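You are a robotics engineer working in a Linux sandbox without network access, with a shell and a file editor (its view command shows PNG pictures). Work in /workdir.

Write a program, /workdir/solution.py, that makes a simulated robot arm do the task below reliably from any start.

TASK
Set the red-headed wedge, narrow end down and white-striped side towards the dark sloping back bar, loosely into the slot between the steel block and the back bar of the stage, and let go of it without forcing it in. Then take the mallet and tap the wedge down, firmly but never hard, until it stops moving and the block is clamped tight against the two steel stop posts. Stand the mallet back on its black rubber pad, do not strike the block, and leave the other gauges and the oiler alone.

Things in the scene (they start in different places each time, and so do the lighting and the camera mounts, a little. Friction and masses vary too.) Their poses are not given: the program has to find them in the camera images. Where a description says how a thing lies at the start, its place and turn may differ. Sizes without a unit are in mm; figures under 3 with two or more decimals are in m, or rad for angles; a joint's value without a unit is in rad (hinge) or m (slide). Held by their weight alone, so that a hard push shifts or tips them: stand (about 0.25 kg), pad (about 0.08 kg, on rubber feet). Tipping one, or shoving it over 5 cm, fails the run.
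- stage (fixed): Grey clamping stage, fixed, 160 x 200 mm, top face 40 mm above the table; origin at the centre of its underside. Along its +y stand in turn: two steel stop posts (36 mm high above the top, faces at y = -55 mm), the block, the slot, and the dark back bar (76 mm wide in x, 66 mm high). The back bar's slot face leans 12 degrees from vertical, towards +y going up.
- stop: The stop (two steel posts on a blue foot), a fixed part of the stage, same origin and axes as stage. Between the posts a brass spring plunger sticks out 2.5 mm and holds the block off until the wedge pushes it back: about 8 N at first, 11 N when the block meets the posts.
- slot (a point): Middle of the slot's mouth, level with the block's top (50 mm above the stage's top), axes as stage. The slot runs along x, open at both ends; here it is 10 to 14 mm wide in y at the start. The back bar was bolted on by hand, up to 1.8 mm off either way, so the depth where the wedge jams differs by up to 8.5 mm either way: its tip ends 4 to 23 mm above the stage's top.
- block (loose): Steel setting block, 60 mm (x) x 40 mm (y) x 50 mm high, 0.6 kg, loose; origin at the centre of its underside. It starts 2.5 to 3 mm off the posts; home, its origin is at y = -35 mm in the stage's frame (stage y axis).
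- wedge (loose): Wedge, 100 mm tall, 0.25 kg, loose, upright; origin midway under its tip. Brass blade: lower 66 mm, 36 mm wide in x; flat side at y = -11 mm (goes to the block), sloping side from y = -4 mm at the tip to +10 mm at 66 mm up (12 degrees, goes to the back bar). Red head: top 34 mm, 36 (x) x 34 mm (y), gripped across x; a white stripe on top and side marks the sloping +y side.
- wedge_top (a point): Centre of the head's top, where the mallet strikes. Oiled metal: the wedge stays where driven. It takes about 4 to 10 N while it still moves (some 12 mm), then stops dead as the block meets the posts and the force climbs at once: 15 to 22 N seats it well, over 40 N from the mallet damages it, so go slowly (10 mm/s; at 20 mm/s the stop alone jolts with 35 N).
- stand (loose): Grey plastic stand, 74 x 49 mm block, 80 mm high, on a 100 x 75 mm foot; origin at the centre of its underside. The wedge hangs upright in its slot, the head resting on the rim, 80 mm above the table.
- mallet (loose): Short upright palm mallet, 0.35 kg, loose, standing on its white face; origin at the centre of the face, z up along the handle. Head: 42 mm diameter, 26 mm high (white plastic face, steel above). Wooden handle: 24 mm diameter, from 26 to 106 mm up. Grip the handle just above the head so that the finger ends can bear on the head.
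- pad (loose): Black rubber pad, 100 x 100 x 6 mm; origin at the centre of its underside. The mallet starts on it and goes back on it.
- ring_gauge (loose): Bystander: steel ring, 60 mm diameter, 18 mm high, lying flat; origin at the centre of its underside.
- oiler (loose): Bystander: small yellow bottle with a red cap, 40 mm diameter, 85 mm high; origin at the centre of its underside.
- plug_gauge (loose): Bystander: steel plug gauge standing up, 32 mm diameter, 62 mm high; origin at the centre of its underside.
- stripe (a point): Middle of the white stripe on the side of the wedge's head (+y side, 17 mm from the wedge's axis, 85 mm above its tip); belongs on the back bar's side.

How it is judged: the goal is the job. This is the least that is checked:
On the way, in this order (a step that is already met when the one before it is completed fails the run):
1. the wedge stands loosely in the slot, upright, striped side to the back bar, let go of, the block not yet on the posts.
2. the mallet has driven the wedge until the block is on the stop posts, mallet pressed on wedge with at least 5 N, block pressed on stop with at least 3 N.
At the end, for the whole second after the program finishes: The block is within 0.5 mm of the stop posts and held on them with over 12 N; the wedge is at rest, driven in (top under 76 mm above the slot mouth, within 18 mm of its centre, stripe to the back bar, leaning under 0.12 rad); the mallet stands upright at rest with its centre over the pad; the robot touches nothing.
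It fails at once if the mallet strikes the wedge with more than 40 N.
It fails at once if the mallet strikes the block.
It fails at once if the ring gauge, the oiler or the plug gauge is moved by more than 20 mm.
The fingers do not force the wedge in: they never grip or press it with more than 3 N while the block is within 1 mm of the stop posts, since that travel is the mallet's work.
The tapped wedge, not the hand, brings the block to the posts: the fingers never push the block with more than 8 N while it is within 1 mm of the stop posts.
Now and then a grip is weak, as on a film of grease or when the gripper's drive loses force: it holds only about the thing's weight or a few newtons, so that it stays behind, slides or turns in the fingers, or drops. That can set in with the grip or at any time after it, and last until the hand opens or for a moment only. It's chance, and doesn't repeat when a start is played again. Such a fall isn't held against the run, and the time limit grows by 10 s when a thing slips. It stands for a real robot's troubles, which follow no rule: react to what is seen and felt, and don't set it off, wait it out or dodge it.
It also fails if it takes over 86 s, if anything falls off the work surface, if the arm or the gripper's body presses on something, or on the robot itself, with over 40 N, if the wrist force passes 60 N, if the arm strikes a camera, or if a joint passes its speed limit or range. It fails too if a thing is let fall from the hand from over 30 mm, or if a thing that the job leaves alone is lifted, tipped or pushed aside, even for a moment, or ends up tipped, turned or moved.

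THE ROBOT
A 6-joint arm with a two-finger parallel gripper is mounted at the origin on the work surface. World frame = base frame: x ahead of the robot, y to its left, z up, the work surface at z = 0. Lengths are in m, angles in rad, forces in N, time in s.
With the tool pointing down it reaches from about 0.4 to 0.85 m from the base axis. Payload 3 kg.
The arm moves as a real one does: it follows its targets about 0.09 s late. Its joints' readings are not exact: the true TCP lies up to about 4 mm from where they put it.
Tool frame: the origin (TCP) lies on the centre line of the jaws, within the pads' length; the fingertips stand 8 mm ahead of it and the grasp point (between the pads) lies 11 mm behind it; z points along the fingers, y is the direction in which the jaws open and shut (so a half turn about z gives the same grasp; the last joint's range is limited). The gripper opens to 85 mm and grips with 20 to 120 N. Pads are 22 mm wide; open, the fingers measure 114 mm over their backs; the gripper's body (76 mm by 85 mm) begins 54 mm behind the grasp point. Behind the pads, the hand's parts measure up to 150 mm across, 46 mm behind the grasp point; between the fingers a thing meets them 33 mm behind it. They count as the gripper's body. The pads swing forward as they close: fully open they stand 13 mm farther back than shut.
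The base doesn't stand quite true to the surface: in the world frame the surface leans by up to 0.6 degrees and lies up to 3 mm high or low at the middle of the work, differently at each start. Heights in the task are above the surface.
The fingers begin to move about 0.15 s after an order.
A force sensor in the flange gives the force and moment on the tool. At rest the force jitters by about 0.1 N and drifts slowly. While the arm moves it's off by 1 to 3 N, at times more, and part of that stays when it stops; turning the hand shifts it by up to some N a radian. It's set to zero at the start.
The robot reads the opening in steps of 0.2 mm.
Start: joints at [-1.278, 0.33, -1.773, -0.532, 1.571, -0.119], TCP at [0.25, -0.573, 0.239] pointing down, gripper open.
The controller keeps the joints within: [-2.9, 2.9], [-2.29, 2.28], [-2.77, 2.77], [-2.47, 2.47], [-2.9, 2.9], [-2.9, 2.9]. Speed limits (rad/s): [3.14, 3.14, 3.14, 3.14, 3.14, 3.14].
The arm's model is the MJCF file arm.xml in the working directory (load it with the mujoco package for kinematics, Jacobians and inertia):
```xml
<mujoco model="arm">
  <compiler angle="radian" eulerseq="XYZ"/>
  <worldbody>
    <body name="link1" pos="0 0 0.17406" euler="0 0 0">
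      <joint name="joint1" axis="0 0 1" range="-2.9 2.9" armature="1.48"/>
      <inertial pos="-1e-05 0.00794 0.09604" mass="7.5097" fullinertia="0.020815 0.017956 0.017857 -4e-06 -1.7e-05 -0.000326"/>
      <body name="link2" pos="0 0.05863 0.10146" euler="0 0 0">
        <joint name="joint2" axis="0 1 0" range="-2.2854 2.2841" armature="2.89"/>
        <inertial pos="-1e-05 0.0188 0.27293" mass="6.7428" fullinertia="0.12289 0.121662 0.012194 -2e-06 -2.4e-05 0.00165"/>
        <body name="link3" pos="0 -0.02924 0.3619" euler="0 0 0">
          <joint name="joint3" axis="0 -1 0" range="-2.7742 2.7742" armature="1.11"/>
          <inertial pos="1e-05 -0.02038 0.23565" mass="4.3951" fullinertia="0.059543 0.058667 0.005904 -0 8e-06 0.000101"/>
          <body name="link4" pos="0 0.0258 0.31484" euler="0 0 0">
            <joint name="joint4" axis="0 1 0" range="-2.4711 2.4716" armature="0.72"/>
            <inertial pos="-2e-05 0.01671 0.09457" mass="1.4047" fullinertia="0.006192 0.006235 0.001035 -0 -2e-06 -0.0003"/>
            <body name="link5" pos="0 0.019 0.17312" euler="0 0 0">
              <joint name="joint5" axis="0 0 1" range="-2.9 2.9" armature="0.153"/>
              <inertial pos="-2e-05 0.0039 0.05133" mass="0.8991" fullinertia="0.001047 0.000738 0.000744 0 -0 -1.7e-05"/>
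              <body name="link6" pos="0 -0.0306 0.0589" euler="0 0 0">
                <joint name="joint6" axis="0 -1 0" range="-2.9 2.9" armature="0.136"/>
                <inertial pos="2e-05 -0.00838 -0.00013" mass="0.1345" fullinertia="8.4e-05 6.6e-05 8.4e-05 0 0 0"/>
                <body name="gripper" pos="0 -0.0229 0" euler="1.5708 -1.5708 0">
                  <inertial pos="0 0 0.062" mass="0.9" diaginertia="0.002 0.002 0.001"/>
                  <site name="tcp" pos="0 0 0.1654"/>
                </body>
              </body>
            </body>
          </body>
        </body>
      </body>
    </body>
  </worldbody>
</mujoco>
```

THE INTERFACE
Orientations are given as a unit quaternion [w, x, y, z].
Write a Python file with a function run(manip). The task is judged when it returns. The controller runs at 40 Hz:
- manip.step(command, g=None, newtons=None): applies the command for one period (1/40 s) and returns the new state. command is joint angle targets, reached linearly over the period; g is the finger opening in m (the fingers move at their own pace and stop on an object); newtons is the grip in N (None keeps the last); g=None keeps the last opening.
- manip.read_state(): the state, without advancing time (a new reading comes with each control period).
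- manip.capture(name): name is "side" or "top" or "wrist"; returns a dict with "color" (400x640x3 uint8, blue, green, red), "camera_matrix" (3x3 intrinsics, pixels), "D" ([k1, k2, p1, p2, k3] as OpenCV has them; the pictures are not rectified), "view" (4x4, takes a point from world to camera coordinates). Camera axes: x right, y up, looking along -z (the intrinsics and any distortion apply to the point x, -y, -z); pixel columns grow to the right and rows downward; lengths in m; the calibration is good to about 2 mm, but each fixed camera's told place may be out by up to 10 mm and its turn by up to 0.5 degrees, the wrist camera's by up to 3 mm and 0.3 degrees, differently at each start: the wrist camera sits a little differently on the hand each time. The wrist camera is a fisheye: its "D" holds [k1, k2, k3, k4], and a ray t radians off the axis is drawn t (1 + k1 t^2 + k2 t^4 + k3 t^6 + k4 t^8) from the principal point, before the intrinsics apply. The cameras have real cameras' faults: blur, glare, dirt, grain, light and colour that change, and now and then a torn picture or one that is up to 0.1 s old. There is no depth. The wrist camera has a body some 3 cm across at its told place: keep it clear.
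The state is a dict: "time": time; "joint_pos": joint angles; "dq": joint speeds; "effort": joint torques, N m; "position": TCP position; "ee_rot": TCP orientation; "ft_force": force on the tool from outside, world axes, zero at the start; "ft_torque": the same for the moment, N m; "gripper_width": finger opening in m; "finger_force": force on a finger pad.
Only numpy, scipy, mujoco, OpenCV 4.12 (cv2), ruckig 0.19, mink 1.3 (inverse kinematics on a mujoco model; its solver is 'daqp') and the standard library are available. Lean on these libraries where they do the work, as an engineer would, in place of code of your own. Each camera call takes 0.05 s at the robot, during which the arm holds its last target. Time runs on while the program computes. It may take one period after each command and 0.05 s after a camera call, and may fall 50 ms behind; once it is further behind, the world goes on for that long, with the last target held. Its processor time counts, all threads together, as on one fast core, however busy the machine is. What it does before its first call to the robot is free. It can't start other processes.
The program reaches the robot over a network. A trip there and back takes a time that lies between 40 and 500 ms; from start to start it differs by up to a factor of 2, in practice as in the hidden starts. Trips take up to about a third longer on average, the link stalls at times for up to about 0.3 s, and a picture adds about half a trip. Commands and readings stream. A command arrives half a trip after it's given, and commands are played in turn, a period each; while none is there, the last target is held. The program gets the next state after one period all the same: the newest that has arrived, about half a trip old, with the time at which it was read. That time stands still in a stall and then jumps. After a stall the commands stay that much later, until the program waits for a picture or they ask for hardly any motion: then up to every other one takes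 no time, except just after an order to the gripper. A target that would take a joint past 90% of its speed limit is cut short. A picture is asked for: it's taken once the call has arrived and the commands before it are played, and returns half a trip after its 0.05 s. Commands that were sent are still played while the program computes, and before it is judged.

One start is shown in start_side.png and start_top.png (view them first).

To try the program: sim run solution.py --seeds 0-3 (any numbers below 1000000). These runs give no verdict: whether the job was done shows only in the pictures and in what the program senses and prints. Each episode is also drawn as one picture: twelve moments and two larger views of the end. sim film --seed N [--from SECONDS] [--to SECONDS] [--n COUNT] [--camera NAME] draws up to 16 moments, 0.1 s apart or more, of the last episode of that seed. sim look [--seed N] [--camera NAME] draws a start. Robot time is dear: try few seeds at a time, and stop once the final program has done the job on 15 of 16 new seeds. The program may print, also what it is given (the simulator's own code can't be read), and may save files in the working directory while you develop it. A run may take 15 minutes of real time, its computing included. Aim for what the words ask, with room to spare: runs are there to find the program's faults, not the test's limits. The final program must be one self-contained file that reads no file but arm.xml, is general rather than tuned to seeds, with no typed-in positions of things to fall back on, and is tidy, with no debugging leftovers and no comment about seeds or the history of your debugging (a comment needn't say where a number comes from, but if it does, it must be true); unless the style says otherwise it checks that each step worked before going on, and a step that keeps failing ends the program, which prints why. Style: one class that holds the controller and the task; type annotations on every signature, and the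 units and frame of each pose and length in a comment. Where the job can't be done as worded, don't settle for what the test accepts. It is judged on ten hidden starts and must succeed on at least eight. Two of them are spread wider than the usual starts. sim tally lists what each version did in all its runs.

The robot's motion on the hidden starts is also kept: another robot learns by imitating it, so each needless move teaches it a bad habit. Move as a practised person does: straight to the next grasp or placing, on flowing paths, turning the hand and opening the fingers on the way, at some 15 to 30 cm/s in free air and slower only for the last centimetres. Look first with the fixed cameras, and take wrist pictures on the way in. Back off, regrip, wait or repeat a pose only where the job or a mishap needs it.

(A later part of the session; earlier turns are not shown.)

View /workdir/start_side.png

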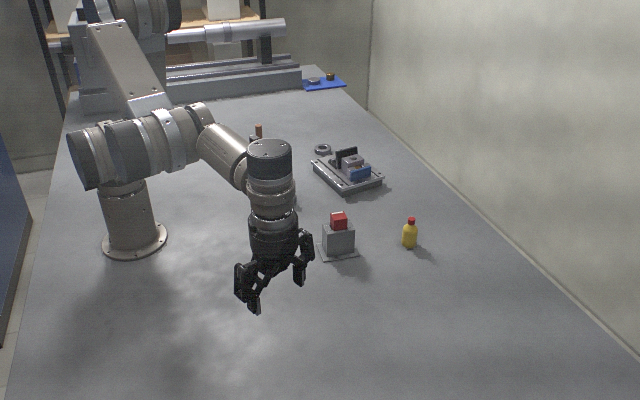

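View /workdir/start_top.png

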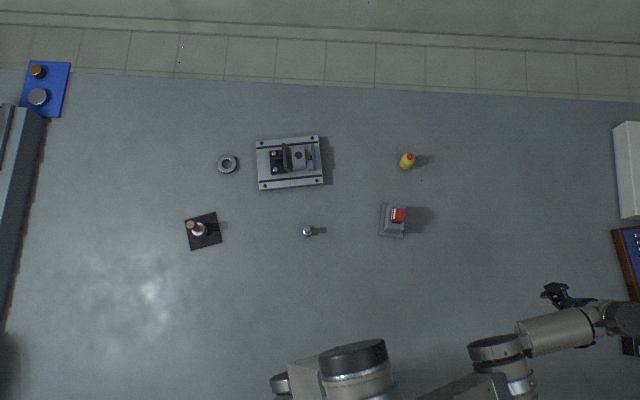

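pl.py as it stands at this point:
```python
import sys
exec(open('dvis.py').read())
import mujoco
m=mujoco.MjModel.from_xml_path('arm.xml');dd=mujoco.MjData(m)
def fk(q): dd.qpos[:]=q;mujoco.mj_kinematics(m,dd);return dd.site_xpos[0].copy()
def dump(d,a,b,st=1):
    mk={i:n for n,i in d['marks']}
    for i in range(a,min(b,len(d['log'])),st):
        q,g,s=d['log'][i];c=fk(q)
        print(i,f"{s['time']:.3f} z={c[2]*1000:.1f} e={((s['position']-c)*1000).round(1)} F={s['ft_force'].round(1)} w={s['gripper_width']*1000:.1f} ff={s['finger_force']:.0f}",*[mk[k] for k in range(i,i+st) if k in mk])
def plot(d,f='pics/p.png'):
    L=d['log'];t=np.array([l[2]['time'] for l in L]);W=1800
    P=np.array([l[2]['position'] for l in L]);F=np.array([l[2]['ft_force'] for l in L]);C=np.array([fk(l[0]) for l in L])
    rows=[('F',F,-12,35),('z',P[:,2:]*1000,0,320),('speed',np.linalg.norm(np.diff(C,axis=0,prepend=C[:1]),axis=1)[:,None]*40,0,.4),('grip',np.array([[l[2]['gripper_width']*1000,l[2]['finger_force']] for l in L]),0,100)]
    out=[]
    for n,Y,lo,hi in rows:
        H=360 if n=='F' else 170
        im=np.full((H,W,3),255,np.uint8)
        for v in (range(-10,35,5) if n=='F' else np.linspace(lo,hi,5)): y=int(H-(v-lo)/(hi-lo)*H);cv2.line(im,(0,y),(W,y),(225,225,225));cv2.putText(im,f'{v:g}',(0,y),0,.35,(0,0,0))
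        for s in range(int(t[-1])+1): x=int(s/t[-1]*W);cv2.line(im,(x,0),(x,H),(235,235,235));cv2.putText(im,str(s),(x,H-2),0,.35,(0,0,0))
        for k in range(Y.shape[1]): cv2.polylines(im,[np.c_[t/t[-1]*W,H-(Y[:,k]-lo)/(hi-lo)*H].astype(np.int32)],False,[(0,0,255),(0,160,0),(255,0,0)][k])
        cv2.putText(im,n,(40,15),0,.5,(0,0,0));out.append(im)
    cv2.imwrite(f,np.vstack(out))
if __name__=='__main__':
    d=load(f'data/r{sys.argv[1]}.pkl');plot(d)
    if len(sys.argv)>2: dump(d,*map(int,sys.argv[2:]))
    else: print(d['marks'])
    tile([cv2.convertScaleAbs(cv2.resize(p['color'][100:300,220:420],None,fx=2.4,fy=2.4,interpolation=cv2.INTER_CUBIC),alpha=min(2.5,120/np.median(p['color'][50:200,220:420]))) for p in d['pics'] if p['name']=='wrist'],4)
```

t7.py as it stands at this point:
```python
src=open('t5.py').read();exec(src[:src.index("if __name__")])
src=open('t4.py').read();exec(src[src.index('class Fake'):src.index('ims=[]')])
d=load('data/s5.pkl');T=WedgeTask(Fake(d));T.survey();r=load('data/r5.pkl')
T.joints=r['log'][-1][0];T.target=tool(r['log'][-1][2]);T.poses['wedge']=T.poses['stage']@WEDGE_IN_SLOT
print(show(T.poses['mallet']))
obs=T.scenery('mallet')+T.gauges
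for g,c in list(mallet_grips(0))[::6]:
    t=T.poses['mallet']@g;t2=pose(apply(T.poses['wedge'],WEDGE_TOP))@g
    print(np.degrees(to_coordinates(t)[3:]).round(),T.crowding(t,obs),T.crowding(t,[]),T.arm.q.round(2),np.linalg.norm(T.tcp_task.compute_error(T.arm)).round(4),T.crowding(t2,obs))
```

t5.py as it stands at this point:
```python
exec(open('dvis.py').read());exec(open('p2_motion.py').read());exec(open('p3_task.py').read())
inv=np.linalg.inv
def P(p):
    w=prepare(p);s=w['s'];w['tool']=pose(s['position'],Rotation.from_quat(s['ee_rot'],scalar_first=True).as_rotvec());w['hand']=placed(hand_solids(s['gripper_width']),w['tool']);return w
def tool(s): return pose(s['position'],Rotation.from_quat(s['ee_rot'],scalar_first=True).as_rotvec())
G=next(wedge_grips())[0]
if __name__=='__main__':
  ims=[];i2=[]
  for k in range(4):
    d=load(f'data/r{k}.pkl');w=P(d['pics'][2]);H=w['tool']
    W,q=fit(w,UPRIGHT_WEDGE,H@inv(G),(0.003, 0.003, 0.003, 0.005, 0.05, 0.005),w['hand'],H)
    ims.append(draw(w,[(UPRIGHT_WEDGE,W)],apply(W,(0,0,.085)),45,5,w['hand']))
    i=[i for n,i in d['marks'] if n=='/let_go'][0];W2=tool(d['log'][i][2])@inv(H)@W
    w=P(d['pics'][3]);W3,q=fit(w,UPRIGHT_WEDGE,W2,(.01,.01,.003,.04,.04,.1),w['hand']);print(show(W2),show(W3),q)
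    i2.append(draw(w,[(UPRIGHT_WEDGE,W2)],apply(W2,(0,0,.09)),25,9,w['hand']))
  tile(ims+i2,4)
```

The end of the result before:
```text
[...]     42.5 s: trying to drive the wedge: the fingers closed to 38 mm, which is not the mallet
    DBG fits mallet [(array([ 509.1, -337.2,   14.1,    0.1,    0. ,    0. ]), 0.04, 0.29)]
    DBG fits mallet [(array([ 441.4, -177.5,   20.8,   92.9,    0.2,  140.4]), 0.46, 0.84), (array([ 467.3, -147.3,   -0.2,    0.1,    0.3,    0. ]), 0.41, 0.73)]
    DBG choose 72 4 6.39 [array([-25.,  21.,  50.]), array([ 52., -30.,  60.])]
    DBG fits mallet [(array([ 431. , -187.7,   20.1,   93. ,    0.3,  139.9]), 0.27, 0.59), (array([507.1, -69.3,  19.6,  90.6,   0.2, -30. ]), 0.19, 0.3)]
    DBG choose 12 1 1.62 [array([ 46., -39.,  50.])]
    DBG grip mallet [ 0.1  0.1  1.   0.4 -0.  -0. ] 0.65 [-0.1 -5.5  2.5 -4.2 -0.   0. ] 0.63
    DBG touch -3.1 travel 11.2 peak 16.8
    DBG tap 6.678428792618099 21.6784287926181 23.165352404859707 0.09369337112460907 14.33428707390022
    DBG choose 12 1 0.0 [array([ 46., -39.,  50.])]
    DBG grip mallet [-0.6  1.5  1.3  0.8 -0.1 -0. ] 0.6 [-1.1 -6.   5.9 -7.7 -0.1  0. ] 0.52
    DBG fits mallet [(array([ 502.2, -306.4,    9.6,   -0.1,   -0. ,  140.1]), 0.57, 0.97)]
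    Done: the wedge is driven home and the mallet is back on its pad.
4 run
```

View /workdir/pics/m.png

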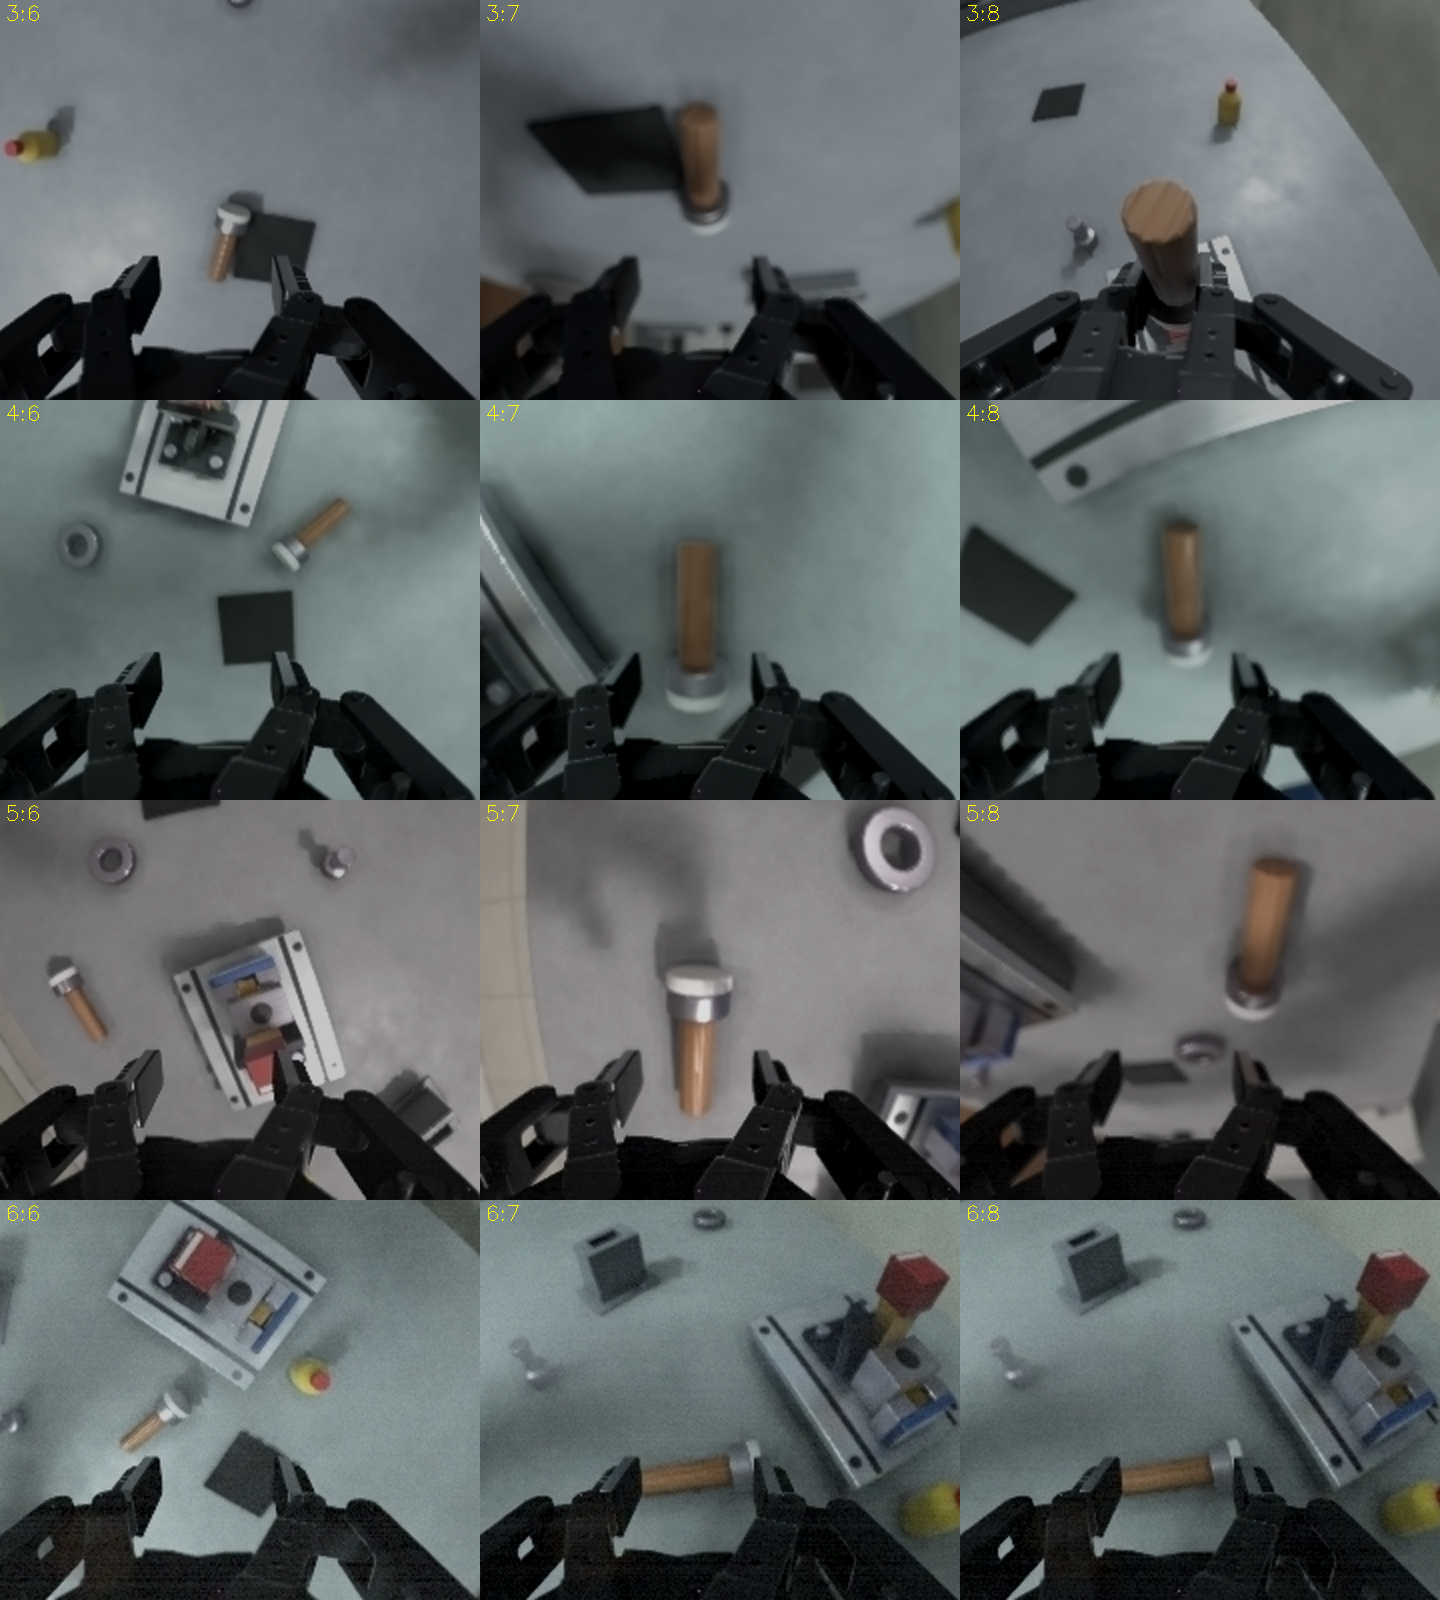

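```bash
cd /workdir; sim film --seed 5 --from 29.2 --to 31.7 --n 8 --camera side; python pl.py 5 | tail -c 300;  python - <<'E'
src=open('pl.py').read();exec(src[:src.index("if __name__")])
d=load('data/r5.pkl');n=len(d['log'])
for q,g,s in d['log'][n-60::4]: print(s['time'],s['position'],s['joint_pos'].round(2),s['ft_force'].round(1),s['gripper_width'])
for k in (4,):
    d=load(f'data/r{k}.pkl');Q=np.array([l[0] for l in d['log']]);v=np.abs(np.diff(Q,axis=0))*40;i=v.max(1).argmax();print(k,i,v[i],Q[i],d['marks'])
E
```

```text
picture: /workdir/pics/part_2_5.png
70), ('/let_go', 692), ('find_again', 692), ('/find_again', 740), ('turn_round', 740), ('take', 740), ('travel', 741), ('/travel', 808), ('/take', 866), ('set_down', 912), ('let_go', 942), ('/let_go', 957), ('/set_down', 957), ('/turn_round', 988), ('take', 988), ('travel', 989), ('/travel', 1082)]
30.025 [ 0.7639 -0.0847  0.0957] [-0.03  1.15 -0.65  0.24  0.91 -0.87] [ 2.1 -1.6  0.5] 0.055902
30.125 [ 0.7639 -0.0847  0.0957] [-0.03  1.15 -0.65  0.24  0.91 -0.87] [ 2.2 -1.5  0.4] 0.055902
30.3583 [ 0.7639 -0.0847  0.0957] [-0.03  1.15 -0.65  0.24  0.91 -0.87] [ 2.1 -1.5  0.7] 0.055902
30.4667 [ 0.7671 -0.0847  0.0974] [-0.03  1.15 -0.63  0.25  0.91 -0.87] [-0.7 -0.2 -0.3] 0.055902
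30.5667 [ 0.7781 -0.0851  0.1017] [-0.03  1.2  -0.53  0.3   0.91 -0.87] [ 7.2 -0.7  3.9] 0.055902
30.6667 [ 0.7841 -0.086   0.1002] [-0.03  1.24 -0.44  0.35  0.9  -0.87] [ 1.  -0.6  0.1] 0.055902
30.7667 [ 0.7895 -0.0878  0.0959] [-0.03  1.29 -0.35  0.4   0.89 -0.87] [2.  0.3 4.1] 0.055902
30.8667 [ 0.7898 -0.0934  0.0741] [-0.03  1.39 -0.21  0.48  0.86 -0.85] [ 1.3 -0.5 -2.1] 0.055902
30.9667 [ 0.789  -0.0965  0.0606] [-0.03  1.45 -0.11  0.54  0.84 -0.84] [-0.  -0.6 -2.3] 0.055902
31.0583 [ 0.788  -0.0982  0.0484] [-0.03  1.45 -0.16  0.5   0.83 -0.83] [ 0.6 -0.  -5. ] 0.055902
31.1667 [ 0.7964 -0.1042  0.035 ] [-0.04  1.54 -0.03  0.52  0.82 -0.85] [ 1.6 -1.5 -1. ] 0.055902
31.2667 [ 0.7933 -0.1098  0.0203] [-0.04  1.57  0.    0.53  0.82 -0.85] [ 3.8 -2.2  3.6] 0.055902
31.3667 [ 0.7861 -0.1107  0.0119] [-0.04  1.49 -0.19  0.43  0.82 -0.85] [ 5.5 -1.1 -0.9] 0.055902
31.4583 [ 0.775  -0.1104  0.014 ] [-0.04  1.38 -0.44  0.29  0.81 -0.85] [ 5.9 -0.7  0.7] 0.055902
31.5667 [ 0.7472 -0.1094  0.0151] [-0.04  1.24 -0.74  0.12  0.81 -0.85] [ 5.1 -1.8  0.9] 0.047674
4 1388 [0.441  0.748  0.814  3.1166 0.112  1.8132] [ 0.5839  0.4518 -2.1876 -1.2248  0.5542  1.3896] [('take', 0), ('travel', 1), ('/travel', 84), ('/take', 134), ('travel', 134), ('/travel', 213), ('lower_into_slot', 225), ('/lower_into_slot', 332), ('let_go', 332), ('/let_go', 343), ('take', 378), ('travel', 379), ('/travel', 452), ('/take', 516), ('travel', 516), ('lose', 593), ('let_go', 593), ('/let_go', 613), ('find_again', 613), ('/find_again', 669), ('turn_round', 669), ('take', 669), ('travel', 670), ('/travel', 726), ('/take', 781), ('set_down', 849), ('let_go', 896), ('/let_go', 911), ('/set_down', 911), ('/turn_round', 942), ('take', 942), ('travel', 943), ('/travel', 975), ('/take', 1037), ('travel', 1037), ('/travel', 1135), ('tap', 1163), ('/tap', 1281), ('tap', 1307), ('/tap', 1357), ('travel', 1357), ('/travel', 1439), ('set_down', 1449), ('let_go', 1512), ('/let_go', 1527), ('/set_down', 1527)]
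```

```bash
cd /workdir; cat p3_task.py
```

```text
# ---------------------------------------------------------------------------- grips and rests

BLOCK_AT_START = pose((0, -32.25 * MM, 40 * MM))   # block pose, stage frame
WEDGE_IN_SLOT = pose((0, -1.25 * MM, 66 * MM))     # wedge pose at its middling loose depth, stage frame
MOUTH, BAR_TOP = 90 * MM, 106 * MM                 # stage frame z of the block's top and the back bar's
BAR_SLOPE = np.radians(12)
WEDGE_TOP = np.array([0, 0, 100 * MM])             # wedge frame
PAD_TOP = 6 * MM                                   # pad frame z
HEAD_GAP = 5 * MM                                  # finger ends above the mallet's head: covers the camera's error
CARRY_HEIGHT = 0.14                                # m, world z of a carried thing's low end: above all loose things

WHOLE_STAGE = [*STAGE, *placed(BLOCK, BLOCK_AT_START), *BACK_BAR]
WIDTH = {"wedge": 0.035, "mallet": 0.023}          # m, fingers when they hold the thing
MARK = {"wedge": (RED, np.array([0, 0, 0.083])),   # most telling paint and its middle (m, the thing's frame)
        "mallet": (WOOD, np.array([0, 0, 0.066]))}
FLOORS = (0.0, 0.04)                               # m, world z of the table and of the stage's top
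RESTS = {                                          # how a fallen thing can come to rest: poses on a floor at z = 0
    "wedge": [pose((0, 0, 18 * MM), (0, np.pi / 2, 0)), pose((0, 0, 18 * MM), (0, -np.pi / 2, 0)),
              pose((0, 0, 11 * MM), (np.radians(85), 0, 0)), pose((0, 0, -4 * MM), (np.radians(-72.5), 0, 0))],
    "mallet": [pose((0, 0, 21 * MM), (np.pi / 2, 0, 0)), pose()]}


def is_upright(frame: Array) -> bool:
    return angle_between(frame[:3, 2], UP) < 0.35


def model_of(name: str, frame: Array, held: bool = False) -> list[Solid]:
    """The solids of the wedge or the mallet, as the wrist camera sees it at a pose."""
    if not is_upright(frame):
        return LYING_MALLET if name == "mallet" else WEDGE
    if name == "mallet":
        return MALLET
    return UPRIGHT_WEDGE if held else WEDGE_FROM_ABOVE


def wedge_grips(upright: bool) -> Iterator[tuple[Array, float]]:
    """Tool poses on the wedge's head (wedge frame), each with a cost for being unusual.

    The usual one is from the top across x with the camera on the flat side, where it sees the tip and the
    block. The others serve a wedge that has fallen over.
    """
    for side, cost in (((0, -1, 0), 0.0), ((0, 1, 0), 4.0), ((1, 0, 0), 6.0), ((-1, 0, 0), 6.0)):
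        for tilt in np.radians([0] if upright else [30, -30, 45, -45, 60, -60, 90, -90]):
            approach = np.sin(tilt) * np.array(side) - np.cos(tilt) * UP
            tcp = MARK["wedge"][1] + (3 * MM if upright else -2 * MM) * approach
            yield tool_in(approach, np.cos(tilt) * np.array(side) + np.sin(tilt) * UP, tcp), cost + 2 * abs(tilt)


def mallet_grips(first_side: float) -> Iterator[tuple[Array, float]]:
    """Tool poses on the handle (mallet frame) from 12 sides starting at `first_side` (rad), each with a cost.

    The handle is longer than the hand is deep, so the hand comes in aslant and the handle passes beside
    its body. That brings a corner of each finger end down to just above the head.
    """
    for side, tilt in itertools.product(first_side + circle(12), np.radians([45, 60, 90])):
        ahead = np.array([np.cos(side), np.sin(side), 0])
        approach = np.sin(tilt) * ahead - np.cos(tilt) * UP
        tcp = (26 * MM + HEAD_GAP + 11 * MM * np.sin(tilt) + 8 * MM * np.cos(tilt)) * UP
        yield tool_in(approach, UP, tcp), 4 * tilt
        yield tool_in(approach, -UP, tcp), 4 * tilt + 4


# -------------------------------------------------------------------------------------- task

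class Setback(Exception):
    """A step did not work; the message says why."""


class WedgeTask:
    """The arm's controller and the job it does."""

    def __init__(self, manip: Any) -> None:
        self.manip = manip
        self.arm = mink.Configuration(mujoco.MjModel.from_xml_path("arm.xml"))
        self.tcp_task = mink.FrameTask("tcp", "site", position_cost=1.0, orientation_cost=0.3, lm_damping=1e-2)
        self.state: dict[str, Any] = manip.read_state()
        self.joints = np.array(self.state["joint_pos"])   # rad, last commanded
        self.target = self.tool()                         # tool pose, last commanded
        self.forces: deque[Array] = deque([np.array(self.state["ft_force"])], maxlen=6)   # N, world axes
        self.backlog = 0.0                                # commands queued up by stalls of the link
        self.picture_time = np.inf                        # s, quickest picture so far: gauges the link's delay
        self.poses: dict[str, Array] = {}                 # last known pose of each thing
        self.homes: dict[str, Array] = {}                 # poses at which wedge and mallet were first gripped
        self.gauges: list[Solid] = []                     # world frame
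        self.lost: set[str] = set()                       # things whose pose has to be found anew
        self.held: str | None = None
        self.grip = np.eye(4)                             # tool pose in the held thing's frame

    # ---- the job

    def run(self) -> None:
        for goal, step in (("find the parts", self.survey), ("set the wedge", self.set_wedge),
                           ("drive the wedge", self.drive_wedge), ("put the mallet back", self.return_mallet)):
            for _ in range(6):
                try:
                    step()
                    break
                except Setback as setback:
                    print(f"{self.state['time']:.1f} s: trying to {goal}: {setback}")
            else:
                print(f"Stopped: could not {goal}.")
                return
        print("Done: the wedge is driven home and the mallet is back on its pad.")

    def survey(self) -> None:
        """Find everything roughly with a fixed camera: the top one, and the side one for what that misses."""
        wanted = {   # solids, telling paint, its place (m, own frame) and size (m), height (m, world), yaws (rad)
            "stage": (WHOLE_STAGE, BLUE, (0, -0.077, 0.076), 0.025, 0.0, circle(90)),
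            "oiler": (OILER, YELLOW, (0, 0, 0.04), 0.04, 0.0, [0.0]),
            "wedge": (UPRIGHT_WEDGE + STAND, RED, WEDGE_TOP, 0.036, 0.014, circle(30)),
            "pad": (PAD, DARK, (0, 0, PAD_TOP), 0.08, 0.0, circle(15) / 4)}
        overview = self.look("top")
        for name, looks in wanted.items():
            if name not in self.poses and not self.find(overview, name, *looks) \
                    and not self.find(self.look("side"), name, *looks):
                raise Setback(f"cannot see the {name}")
        pad = self.poses["pad"]
        self.poses["mallet"] = search(overview, MALLET, [pose(apply(pad, PAD_TOP * UP))], 0.04, placed(PAD, pad))[0]
        self.poses.update(stand=self.poses["wedge"], block=self.poses["stage"] @ BLOCK_AT_START)
        self.gauges = self.find_gauges(overview)

    def set_wedge(self) -> None:
        """Stand the wedge loosely in the slot and let go of it."""
        if "wedge" in self.lost:
            self.find_again("wedge")
        if self.held is None:
            if self.wedge_is_set():
                return
            self.pick_up("wedge", [self.poses["stage"] @ WEDGE_IN_SLOT])
        self.travel(self.poses["stage"] @ at_height(WEDGE_IN_SLOT, BAR_TOP + 0.03) @ self.grip, CARRY_HEIGHT)
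        picture = self.look("wrist")
        wedge = self.measure_grip(picture)
        seen = self.measure_stage(picture, picture["hand"] + placed(masked(WEDGE), wedge))
        self.lower_into_slot(seen)
        self.let_go()
        self.move(shifted(self.target, 0.055 * UP))
        felt = self.poses["wedge"]
        self.measure("wedge", 2 * MM, np.arange(-0.03, 0.028, 0.003))
        if not self.wedge_is_set():
            raise Setback("the wedge does not stand upright in the slot")
        if self.poses["wedge"][2, 3] < felt[2, 3] + 5 * MM:   # the camera judges height poorly: only heed a higher wedge
            self.poses["wedge"] = felt

    def drive_wedge(self) -> None:
        """Tap the wedge down with the mallet until a tap no longer moves it."""
        top = apply(self.poses["wedge"], WEDGE_TOP)
        strike = self.bring_mallet(top, 0.04)
        zero = self.force(6)
        self.move(shifted(strike, 8 * MM * UP), speed=0.12, end_speed=0.01)
        along_bar = self.poses["stage"][:3, :3] @ (0, -np.tan(BAR_SLOPE), -1)
        stroke = self.tap(zero, 14.0, 0.01, along_bar)
        print('DBG touch',round((stroke[stroke[:,1]>3,0][0]-top[2])*1000,1),'travel',round((stroke[stroke[:,1]>3,0][0]-stroke[-1,0])*1000,1),'peak',stroke[:,1].max().round(1))
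        height = stroke[-1, 0]
        # The friction shows in the force under which the wedge slid; only what comes on top of that clamps the block.
        sliding = stroke[stroke[:, 0] > height + 1.2 * MM, 1][-4:].mean()
        firm = float(np.clip(sliding + 15, 21, 26))
        for _ in range(5):
            pressed = self.target
            self.move(self.lift_off(7 * MM))
            self.move(shifted(pressed, 3 * MM * UP), end_speed=0.003)
            stroke = self.tap(zero, firm - 3, 0.003, -UP)
            sunk, height = height - stroke[-1, 0], stroke[-1, 0]
            print('DBG tap',sliding,firm,stroke[:,1].max(),sunk*1000,(top[2]-height)*1000)
            if sunk < 1.0 * MM and stroke[:, 1].max() > firm - 4:
                break
        else:
            raise Setback("the wedge keeps giving way")
        self.poses["wedge"] = shifted(self.poses["wedge"], min(height - top[2], 0) * UP)
        if height > apply(self.poses["stage"], (MOUTH + 0.08) * UP)[2]:
            raise Setback("the wedge has jammed too high")

    def return_mallet(self) -> None:
        """Stand the mallet on its pad and withdraw."""
        if "mallet" in self.lost:
            self.find_again("mallet")
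        if self.held is None and self.mallet_is_back():
            return
        self.stand_mallet_on_pad()
        if not self.mallet_is_back():
            raise Setback("the mallet does not stand on its pad")

    # ---- the wedge

    def wedge_is_set(self) -> bool:
        wedge = np.linalg.inv(self.poses["stage"]) @ self.poses["wedge"]   # stage frame
        top = apply(wedge, WEDGE_TOP)
        return bool(angle_between(wedge[:3, 2], UP) < 0.11 and wedge[1, 1] > 0.9
                    and np.hypot(*top[:2]) < 0.016 and wedge[2, 3] < MOUTH - 6 * MM)

    def lower_into_slot(self, seen: bool) -> None:
        """Feel the held wedge down until both sides of the slot carry it; more warily if the slot was not just `seen`."""
        stage = self.poses["stage"]
        block_face = apply(np.linalg.inv(stage), self.poses["block"][:3, 3])[1] + 20 * MM   # stage frame y
        zero = self.force(6)

        def tool_at(gap: float, tip: float) -> Array:
            """Tool pose for a gap (m) between wedge and block and a tip height (m, stage frame)."""
            return stage @ pose((0, block_face + 11 * MM + gap, tip)) @ self.grip

        aim = 2.5 * MM   # entry gap: midway in the funnel between the block's edge and the back bar's
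        start = MOUTH + 5 * MM if seen and lean_of(self.target) < 0.2 else BAR_TOP + 5 * MM
        for _ in range(4):
            self.move(tool_at(aim, BAR_TOP + 0.012), tool_at(aim, start), speed=0.12, end_speed=0.012)
            tip, give = start, 0.0
            while tip > 50 * MM:
                _, sideways, upward = (self.force(2) - zero) @ stage[:3, :3]
                if upward > 2.5 + 0.5 * max(-sideways, 0) or upward > 6:
                    break
                if self.ready():
                    tip -= self.pace() * PERIOD * np.interp(tip / MM, (76, 80, 85, 88), (0.012, 0.025, 0.025, 0.014))
                    give += PERIOD * MM * (sideways - np.clip(sideways, -1.2, 1.2))
                self.step(tool_at(np.interp(tip, (MOUTH - 14 * MM, MOUTH - 4 * MM), (aim - 2 * MM, aim)) + give, tip))
                if self.has_slipped():
                    self.lose()
            print('DBG insert tip',round(tip*1000,1),'give',round(give*1000,1),(self.force(2) - zero) @ stage[:3, :3])
            if tip < MOUTH - 8 * MM:
                return
            aim += -5 * MM if tip > BAR_TOP - 7 * MM else 3 * MM   # it met the back bar's top, or the block's
            start = tip + 7 * MM
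            self.move(shifted(self.target, 8 * MM * UP))
        raise Setback("the wedge's tip does not find the slot")

    # ---- the mallet

    def mallet_is_back(self) -> bool:
        mallet = np.linalg.inv(self.poses["pad"]) @ self.poses["mallet"]   # pad frame
        return bool(angle_between(mallet[:3, 2], UP) < 0.1 and np.abs(mallet[:2, 3]).max() < 0.034)

    def bring_mallet(self, spot: Array, gap: float) -> Array:
        """Hold the mallet upright, `gap` (m) above a spot (m, world); the tool pose that sets its face on the spot."""
        if "mallet" in self.lost:
            self.find_again("mallet")
        if self.held is None:
            self.pick_up("mallet", [pose(spot, yaw * UP) for yaw in circle(12)])
        tool = self.choose([([pose(spot, yaw * UP) @ self.grip], 0.0) for yaw in self.held_yaw() + circle(12)])[0]
        wedge_top = apply(self.poses["wedge"], WEDGE_TOP)[2]
        self.travel(shifted(tool, gap * UP), wedge_top + 0.05)
        self.measure_grip(self.look("wrist"))
        tool = pose(spot, self.held_yaw() * UP) @ self.grip
        if lean_of(tool) > MOST_LEAN + 0.15:
            raise Setback("the mallet has turned too far in the fingers")
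        return tool

    def held_yaw(self) -> float:
        """Yaw (rad, world) of the held thing if it were set upright the shortest way."""
        thing = self.target @ np.linalg.inv(self.grip)
        return float(np.arctan2(thing[1, 0] - thing[0, 1], thing[0, 0] + thing[1, 1]))

    def tap(self, zero: Array, force: float, speed: float, direction: Array) -> Array:
        """Lower the mallet at `speed` (m/s) until it meets `force` (N, counted from `zero`), and let it come to rest.

        It moves along `direction` (world axes). Returns rows of face height (m, world z) and force (N).
        """
        face = np.linalg.inv(self.grip)
        stroke: list[tuple[float, float]] = []
        touch, resting = -np.inf, 0   # face height (m) at first contact; periods since the force was met
        while resting < 9:
            height, push = (self.tool() @ face)[2, 3], (self.force(1) - zero)[2]
            stroke.append((height, push))
            if push > 2.5:
                touch = max(touch, height)
            if self.has_slipped():
                self.lose()
            if height < self.poses["stage"][2, 3] + 0.128:   # well below the deepest wedge top, clear of the back bar
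                self.move(shifted(self.target, 0.05 * UP))
                raise Setback("the mallet finds no resistance")
            resting += resting > 0 or push > force
            near_the_stop = height < touch - 4 * MM
< truncated lines 269-449 >
...in range(2):
            picture = self.look("wrist")
            thing = self.poses[name]
            spread = np.array([0.01, 0.01, 0.003, 0.02, 0.02, 0.1])
            if name not in self.homes or name == "mallet":
                spread[3:5] = 0.004
            if name == "mallet" and is_upright(thing) and np.linalg.norm((thing - self.poses["pad"])[:2, 3]) < 0.05:
                thing, spread[2] = self.measure_pad(picture), 0.7 * MM
            yaws = (0.0,) if name == "mallet" and is_upright(thing) else (0.0, -0.15, 0.15)
            if name == "wedge":
                faces = [thing, thing @ pose(rotvec=np.pi * UP)]   # stripe either way
            else:
                faces = turned(thing, MARK[name][1], [0.0] if is_upright(thing) else [0.0, np.pi])   # head at either end
            groups = [[shifted(guess, z * UP) for guess in turned(face, MARK[name][1], yaws) for z in heights]
                      for face in faces]
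            found, quality = self.best_fit(picture, name, groups, reach, spread)
            if quality > 0.45:
                self.poses[name] = found
                return
        self.lost.add(name)
        raise Setback(f"the {name} is not where it was expected")

    def measure_pad(self, picture: Picture) -> Array:
        """Update the pad's pose from a wrist picture; the expected pose of the mallet that stands on it."""
        pad, mallet = self.poses["pad"], self.poses["mallet"]
        others = picture["hand"] + placed(masked(MALLET), mallet)
        start = search(picture, PAD, turned(pad, (0, 0, 0), (0, -0.04, 0.04)), 0.025, others)[0]
        mallet = shifted(mallet, (start - pad)[:3, 3])
        found, quality = fit(picture, PAD, start, (0.01, 0.01, 0.004, 0.005, 0.005, 0.1),
                             picture["hand"] + placed(masked(MALLET), mallet))
        print('DBG pad',_sh(found),round(quality,2))
        if quality > 0.5:
            self.poses["pad"] = found
        return at_height(mallet, self.poses["pad"][2, 3] + PAD_TOP)

    def measure_grip(self, picture: Picture) -> Array:
        """Update the grip from a wrist picture, since the thing may have slid or turned; its pose (world)."""
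        if self.has_slipped():
            self.lose()
        tool = picture["tool"]
        thing = tool @ np.linalg.inv(self.grip)
        part, others = model_of(self.held, thing, held=True), self.background(picture, self.held, thing[:3, 3])
        slides = np.arange(-0.027 if self.held == "wedge" else -0.06, 0.007, 0.003)   # m, along the thing's axis
        guesses = [tool @ pose(rotvec=(0, turn, 0)) @ np.linalg.inv(self.grip) @ pose(slide * UP)
                   for turn in (0, -0.08, 0.08, -0.16, 0.16, -0.24, 0.24) for slide in slides]
        spread = (0.003, 0.003, 0.002, 0.005, 0.025, 0.005)
        found, quality = fit(picture, part, thing, spread, others, tool)
        moved, moved_quality = fit(picture, part, search(picture, part, guesses, 0.003, others)[0], spread, others, tool)
        print('DBG grip',self.held,_sh(np.linalg.inv(thing)@found),round(quality,2),_sh(np.linalg.inv(thing)@moved),round(moved_quality,2))
        if moved_quality > quality + (0.1 if self.held == "wedge" else 0.18):
            found, quality = moved, moved_quality
        if quality < 0.3:
            raise Setback(f"cannot make out the {self.held} in the fingers")
        self.grip = np.linalg.inv(found) @ tool
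        return found

    def measure_stage(self, picture: Picture, cover: Sequence[Solid]) -> bool:
        """Update the poses of stage and block from a wrist picture, if `cover` (world) leaves enough of them in view."""
        stage = self.poses["stage"]
        if len(outline(picture, STAGE, stage, cover)[0]) < 70:
            return False
        start = search(picture, WHOLE_STAGE, turned(stage, (0, 0, 0), (0, -0.02, 0.02)), 0.02, cover)[0]
        stage, quality = fit(picture, STAGE, start, (0.01, 0.01, 0.004, 0.005, 0.005, 0.05),
                             [*cover, *placed(masked(WHOLE_STAGE[len(STAGE):]), start)])
        if quality > 0.5:
            self.poses["stage"] = stage
            self.poses["block"] = fit(picture, BLOCK, stage @ BLOCK_AT_START, (0.004, 0.001, 1e-4, 1e-4, 1e-4, 0.005),
                                      [*cover, *placed(STAGE + BACK_BAR, stage)], stage)[0]
            print('DBG slot',_sh(stage),round(quality,2),_sh(np.linalg.inv(stage)@self.poses["block"]))
        return quality > 0.5

    def find_again(self, name: str) -> None:
        """Find a thing that has slipped: first where it came from or in the slot, then lying about."""
        twist, place = to_coordinates(self.target)[5], self.poses[name][:2, 3]
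        above = to_pose(np.array([*(place - 0.06 * np.array([np.cos(twist), np.sin(twist)])), 0.26, 0, 0, twist]))
        aside = pose(rotvec=(0.5 if place[1] < 0 else -0.5) * UP) @ above
        for view, camera in ((None, "wrist"), (above, "wrist"), (aside, "top"), (aside, "side")):
            if view is not None:
                if np.isinf(self.crowding(view, ())):
                    continue
                self.move(view)
            picture = self.look(camera)
            if camera == "wrist" and name == "wedge":
                self.measure_stage(picture, picture["hand"])
            groups = [[self.homes.get(name, self.poses[name])]]
            if name == "wedge":
                groups.append([shifted(self.poses["stage"] @ WEDGE_IN_SLOT, z * UP) for z in np.arange(-0.02, 0.012, 0.005)])
            if view is not None:
                groups += self.fallen_guesses(picture, name)
            thing, quality = self.best_fit(picture, name, groups, 0.02, (0.01, 0.01, 0.003, 0.02, 0.02, 0.1))
            if quality > 0.62:
                self.poses[name] = thing
                self.lost.discard(name)
                return
        raise Setback(f"cannot find the {name}")

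    def fallen_guesses(self, picture: Picture, name: str) -> Iterator[list[Array]]:
        """Groups of poses in which a fallen thing may rest where a picture shows its colour."""
        paint, mark = MARK[name]
        known = self.scenery(name) + picture["hand"]
        for spot in spots(picture, paint, 0.025, 0.03, 4):
            hit = first_hits(known, picture["eye"], spot[None])[0]
            if hit >= 0 and known[hit][2][1:].any():   # the colour belongs to something else
                continue
            for floor, rest in itertools.product(FLOORS, RESTS[name]):
                rest, ray = shifted(rest, floor * UP), spot - picture["eye"]
                middle = apply(rest, mark)
                place = spot + ray * (middle[2] - spot[2]) / ray[2]
                on_stage = np.all(np.abs(apply(np.linalg.inv(self.poses["stage"]), place)[:2]) < (0.085, 0.105))
                if on_stage == (floor > 0):
                    yield turned(shifted(rest, place - middle), mark, [0.0] if is_upright(rest) else circle(30))

    # ---- planning

    def solve(self, tool: Array, seed: Array, rounds: int) -> Array:
        """Joint angles (rad) for a tool pose, by inverse kinematics from `seed` (rad)."""
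        self.arm.update(seed)
        self.tcp_task.set_target(mink.SE3.from_matrix(tool))
        for _ in range(rounds):
            self.arm.integrate_inplace(mink.solve_ik(self.arm, [self.tcp_task], 1.0, "daqp", damping=1e-6), 1.0)
        return self.arm.q.copy()

    def crowding(self, tool: Array, obstacles: Sequence[Solid]) -> float:
        """A cost for coming near obstacles (world) or the table at a tool pose; infinite if it cannot be taken."""
        if lean_of(tool) > MOST_LEAN:
            return np.inf
        joints, here, there = self.joints, to_coordinates(self.target), to_coordinates(tool)
        for share in (0.25, 0.5, 0.75, 1.0):
            joints = self.solve(to_pose(here + share * (there - here)), joints, 4 if share == 1 else 2)
        if np.linalg.norm(self.tcp_task.compute_error(self.arm)) > MM or np.any(np.abs(joints) > JOINT_LIMITS):
            return np.inf
        fourth, fifth = self.arm.data.body("link4"), self.arm.data.body("link5")
        axle = fourth.xmat.reshape(3, 3)[:, 1]
        centres = np.vstack([apply(tool, HAND_SPHERES[:, :3]), fifth.xpos, (fourth.xpos + fifth.xpos) / 2,
                             fourth.xpos + 0.03 * axle, fourth.xpos - 0.06 * axle])
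        radii = np.concatenate([HAND_SPHERES[:, 3], (0.05, 0.05, 0.062, 0.062)])
        distances = [(centres @ planes[:, :3].T + planes[:, 3]).max(axis=1) for _, planes, _ in obstacles]
        above_table = centres[:, 2] - np.where(radii > 0.049, 0.025, 0)   # the arm also has to swing over things
        gaps = np.min([above_table, *distances], axis=0) - radii
        return np.inf if gaps.min() < MM else float(2 * np.maximum(1 - gaps / radii, 0).sum())

    def choose(self, options: Sequence[tuple[list[Array], float]], gripping: str | None = None) -> list[Array]:
        """Of several series of tool poses, each with a cost of its own, the one with least turning and most room."""
        def turning(option: tuple[list[Array], float]) -> float:
            series = np.array([to_coordinates(tool)[3:] for tool in (self.target, *option[0])])
            return float(np.linalg.norm(np.diff(series, axis=0), axis=1).sum()) + option[1]

        obstacles = self.scenery(gripping) + self.gauges
        known: dict[bytes, float] = {}
        best, least = None, np.inf
        for cost, tools in sorted(((turning(option), option[0]) for option in options), key=lambda pair: pair[0]):
            for tool in tools:
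                if cost < least:
                    if tool.tobytes() not in known:
                        known[tool.tobytes()] = self.crowding(tool, obstacles)
                    cost += known[tool.tobytes()]
            if cost < least:
                best, least = tools, cost
        print('DBG choose',len(options),len(known),round(least,2),best and [np.degrees(to_coordinates(t)[3:]).round() for t in best])
        if best is None:
            raise Setback("there is no room for the hand")
        return best

    def free_height(self, goal: Array) -> float:
        """TCP height (m, world) at which the empty hand can cross to a tool pose over everything on the way."""
        start, way = self.target[:2, 3], (goal - self.target)[:2, 3]
        if np.linalg.norm(way) < 0.07:
            return 0.0
        corners = np.vstack([solid[0] for solid in self.scenery()])
        along = np.clip((corners[:, :2] - start) @ way / (way @ way), 0, 1)
        near = np.linalg.norm(corners[:, :2] - start - along[:, None] * way, axis=1) < 0.12
        return float(corners[near, 2].max(initial=0.07)) + 0.035

    # ---- moving

    def tool(self) -> Array:
        """The tool's pose as last read."""
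        return pose(self.state["position"], Rotation.from_quat(self.state["ee_rot"], scalar_first=True).as_rotvec())

    def force(self, samples: int) -> Array:
        """Mean of the latest force readings (N, world axes)."""
        return np.mean(list(self.forces)[-samples:], axis=0)

    def ready(self) -> bool:
        """Whether the link is up to date, so that it is safe to press on."""
        return self.backlog < 1.5

    def pace(self) -> float:
        """Share of the usual speed for feeling a contact: less on a slow link."""
        return min(1.0, 0.2 / (self.picture_time + 0.04))

    def step(self, target: Array | None = None, opening: float | None = None, newtons: float | None = None) -> None:
        """One control period towards a tool pose (None holds), with a finger opening (m) and grip (N) if given."""
        holding = target is None or np.array_equal(target, self.target)
        if not holding:
            self.target, self.joints = target, self.solve(target, self.joints, 2)
        read_at, self.state = self.state["time"], self.manip.step(self.joints, opening, newtons)
        if self.held is not None and not self.has_slipped():
            self.poses[self.held] = self.tool() @ np.linalg.inv(self.grip)
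        if self.state["time"] == read_at:
            self.backlog += 1
        else:
            self.forces.append(np.array(self.state["ft_force"]))
        if holding:   # the robot skips every other command that asks for no motion until it has caught up
            self.backlog = max(self.backlog - 0.5, 0)

    def settle(self) -> None:
        """Hold until the arm has caught up with its target."""
        for _ in range(60):
            if np.linalg.norm(self.state["position"] - self.target[:3, 3]) < 3 * MM \
                    and np.abs(self.state["dq"]).max() < 0.035:
                return
            self.step()

    def lift_off(self, height: float) -> Array:
        """The tool pose raised by a height (m) with the shoulder joint alone.

        The joints break free of their friction one by one, so a straight lift out of a hard contact can press harder first.
        """
        self.arm.update(self.joints - np.eye(6)[1] * height / np.linalg.norm(self.target[:2, 3]))
        return self.arm.get_transform_frame_to_world("tcp", "site").as_matrix()

    def travel(self, goal: Array, floor: float) -> None:
        """Cross to a tool pose with the TCP, or the origin of the held thing, no lower than `floor` (m, world z)."""
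        if self.held is not None:
            floor += self.grip[2, 3]
        if np.linalg.norm((goal - self.target)[:2, 3]) < 0.03 and goal[:3, 2] @ self.target[:3, 2] > 0.95:
            floor = max(goal[2, 3], self.target[2, 3])
        ends = [at_height(tool, floor) for tool in (self.target, goal) if tool[2, 3] < floor - 5 * MM]
        if self.held is not None and self.force(1)[2] > 10:
            ends.insert(0, self.lift_off(0.012))
        self.move(*ends, goal)

    def move(self, *tools: Array, speed: float = SPEED, end_speed: float = 0.0) -> None:
        """Flow through tool poses at up to `speed` (m/s), ending at `end_speed`; brake if the held thing is lost."""
        path = rounded(np.array([to_coordinates(tool) for tool in (self.target, *tools)]), 0.07)
        lengths = path_lengths(path)
        if lengths[-1] < 0.5 * MM:
            return
        timer, goal, now = ruckig.Ruckig(1, PERIOD), ruckig.InputParameter(1), ruckig.OutputParameter(1)
        goal.current_position, goal.target_position, goal.target_velocity = [0.0], [lengths[-1]], [end_speed]
        goal.max_velocity, goal.max_acceleration, goal.max_jerk = [speed], [ACCELERATION], [JERK]
        result = ruckig.Result.Working
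        while result == ruckig.Result.Working:
            if self.has_slipped():
                goal.control_interface, goal.target_velocity = ruckig.ControlInterface.Velocity, [0.0]
            result = timer.update(goal, now)
            now.pass_to_input(goal)
            self.step(to_pose(np.array([np.interp(now.new_position[0], lengths, column) for column in path.T])))
        if self.has_slipped():
            self.lose()


def run(manip: Any) -> None:
    WedgeTask(manip).run()
```

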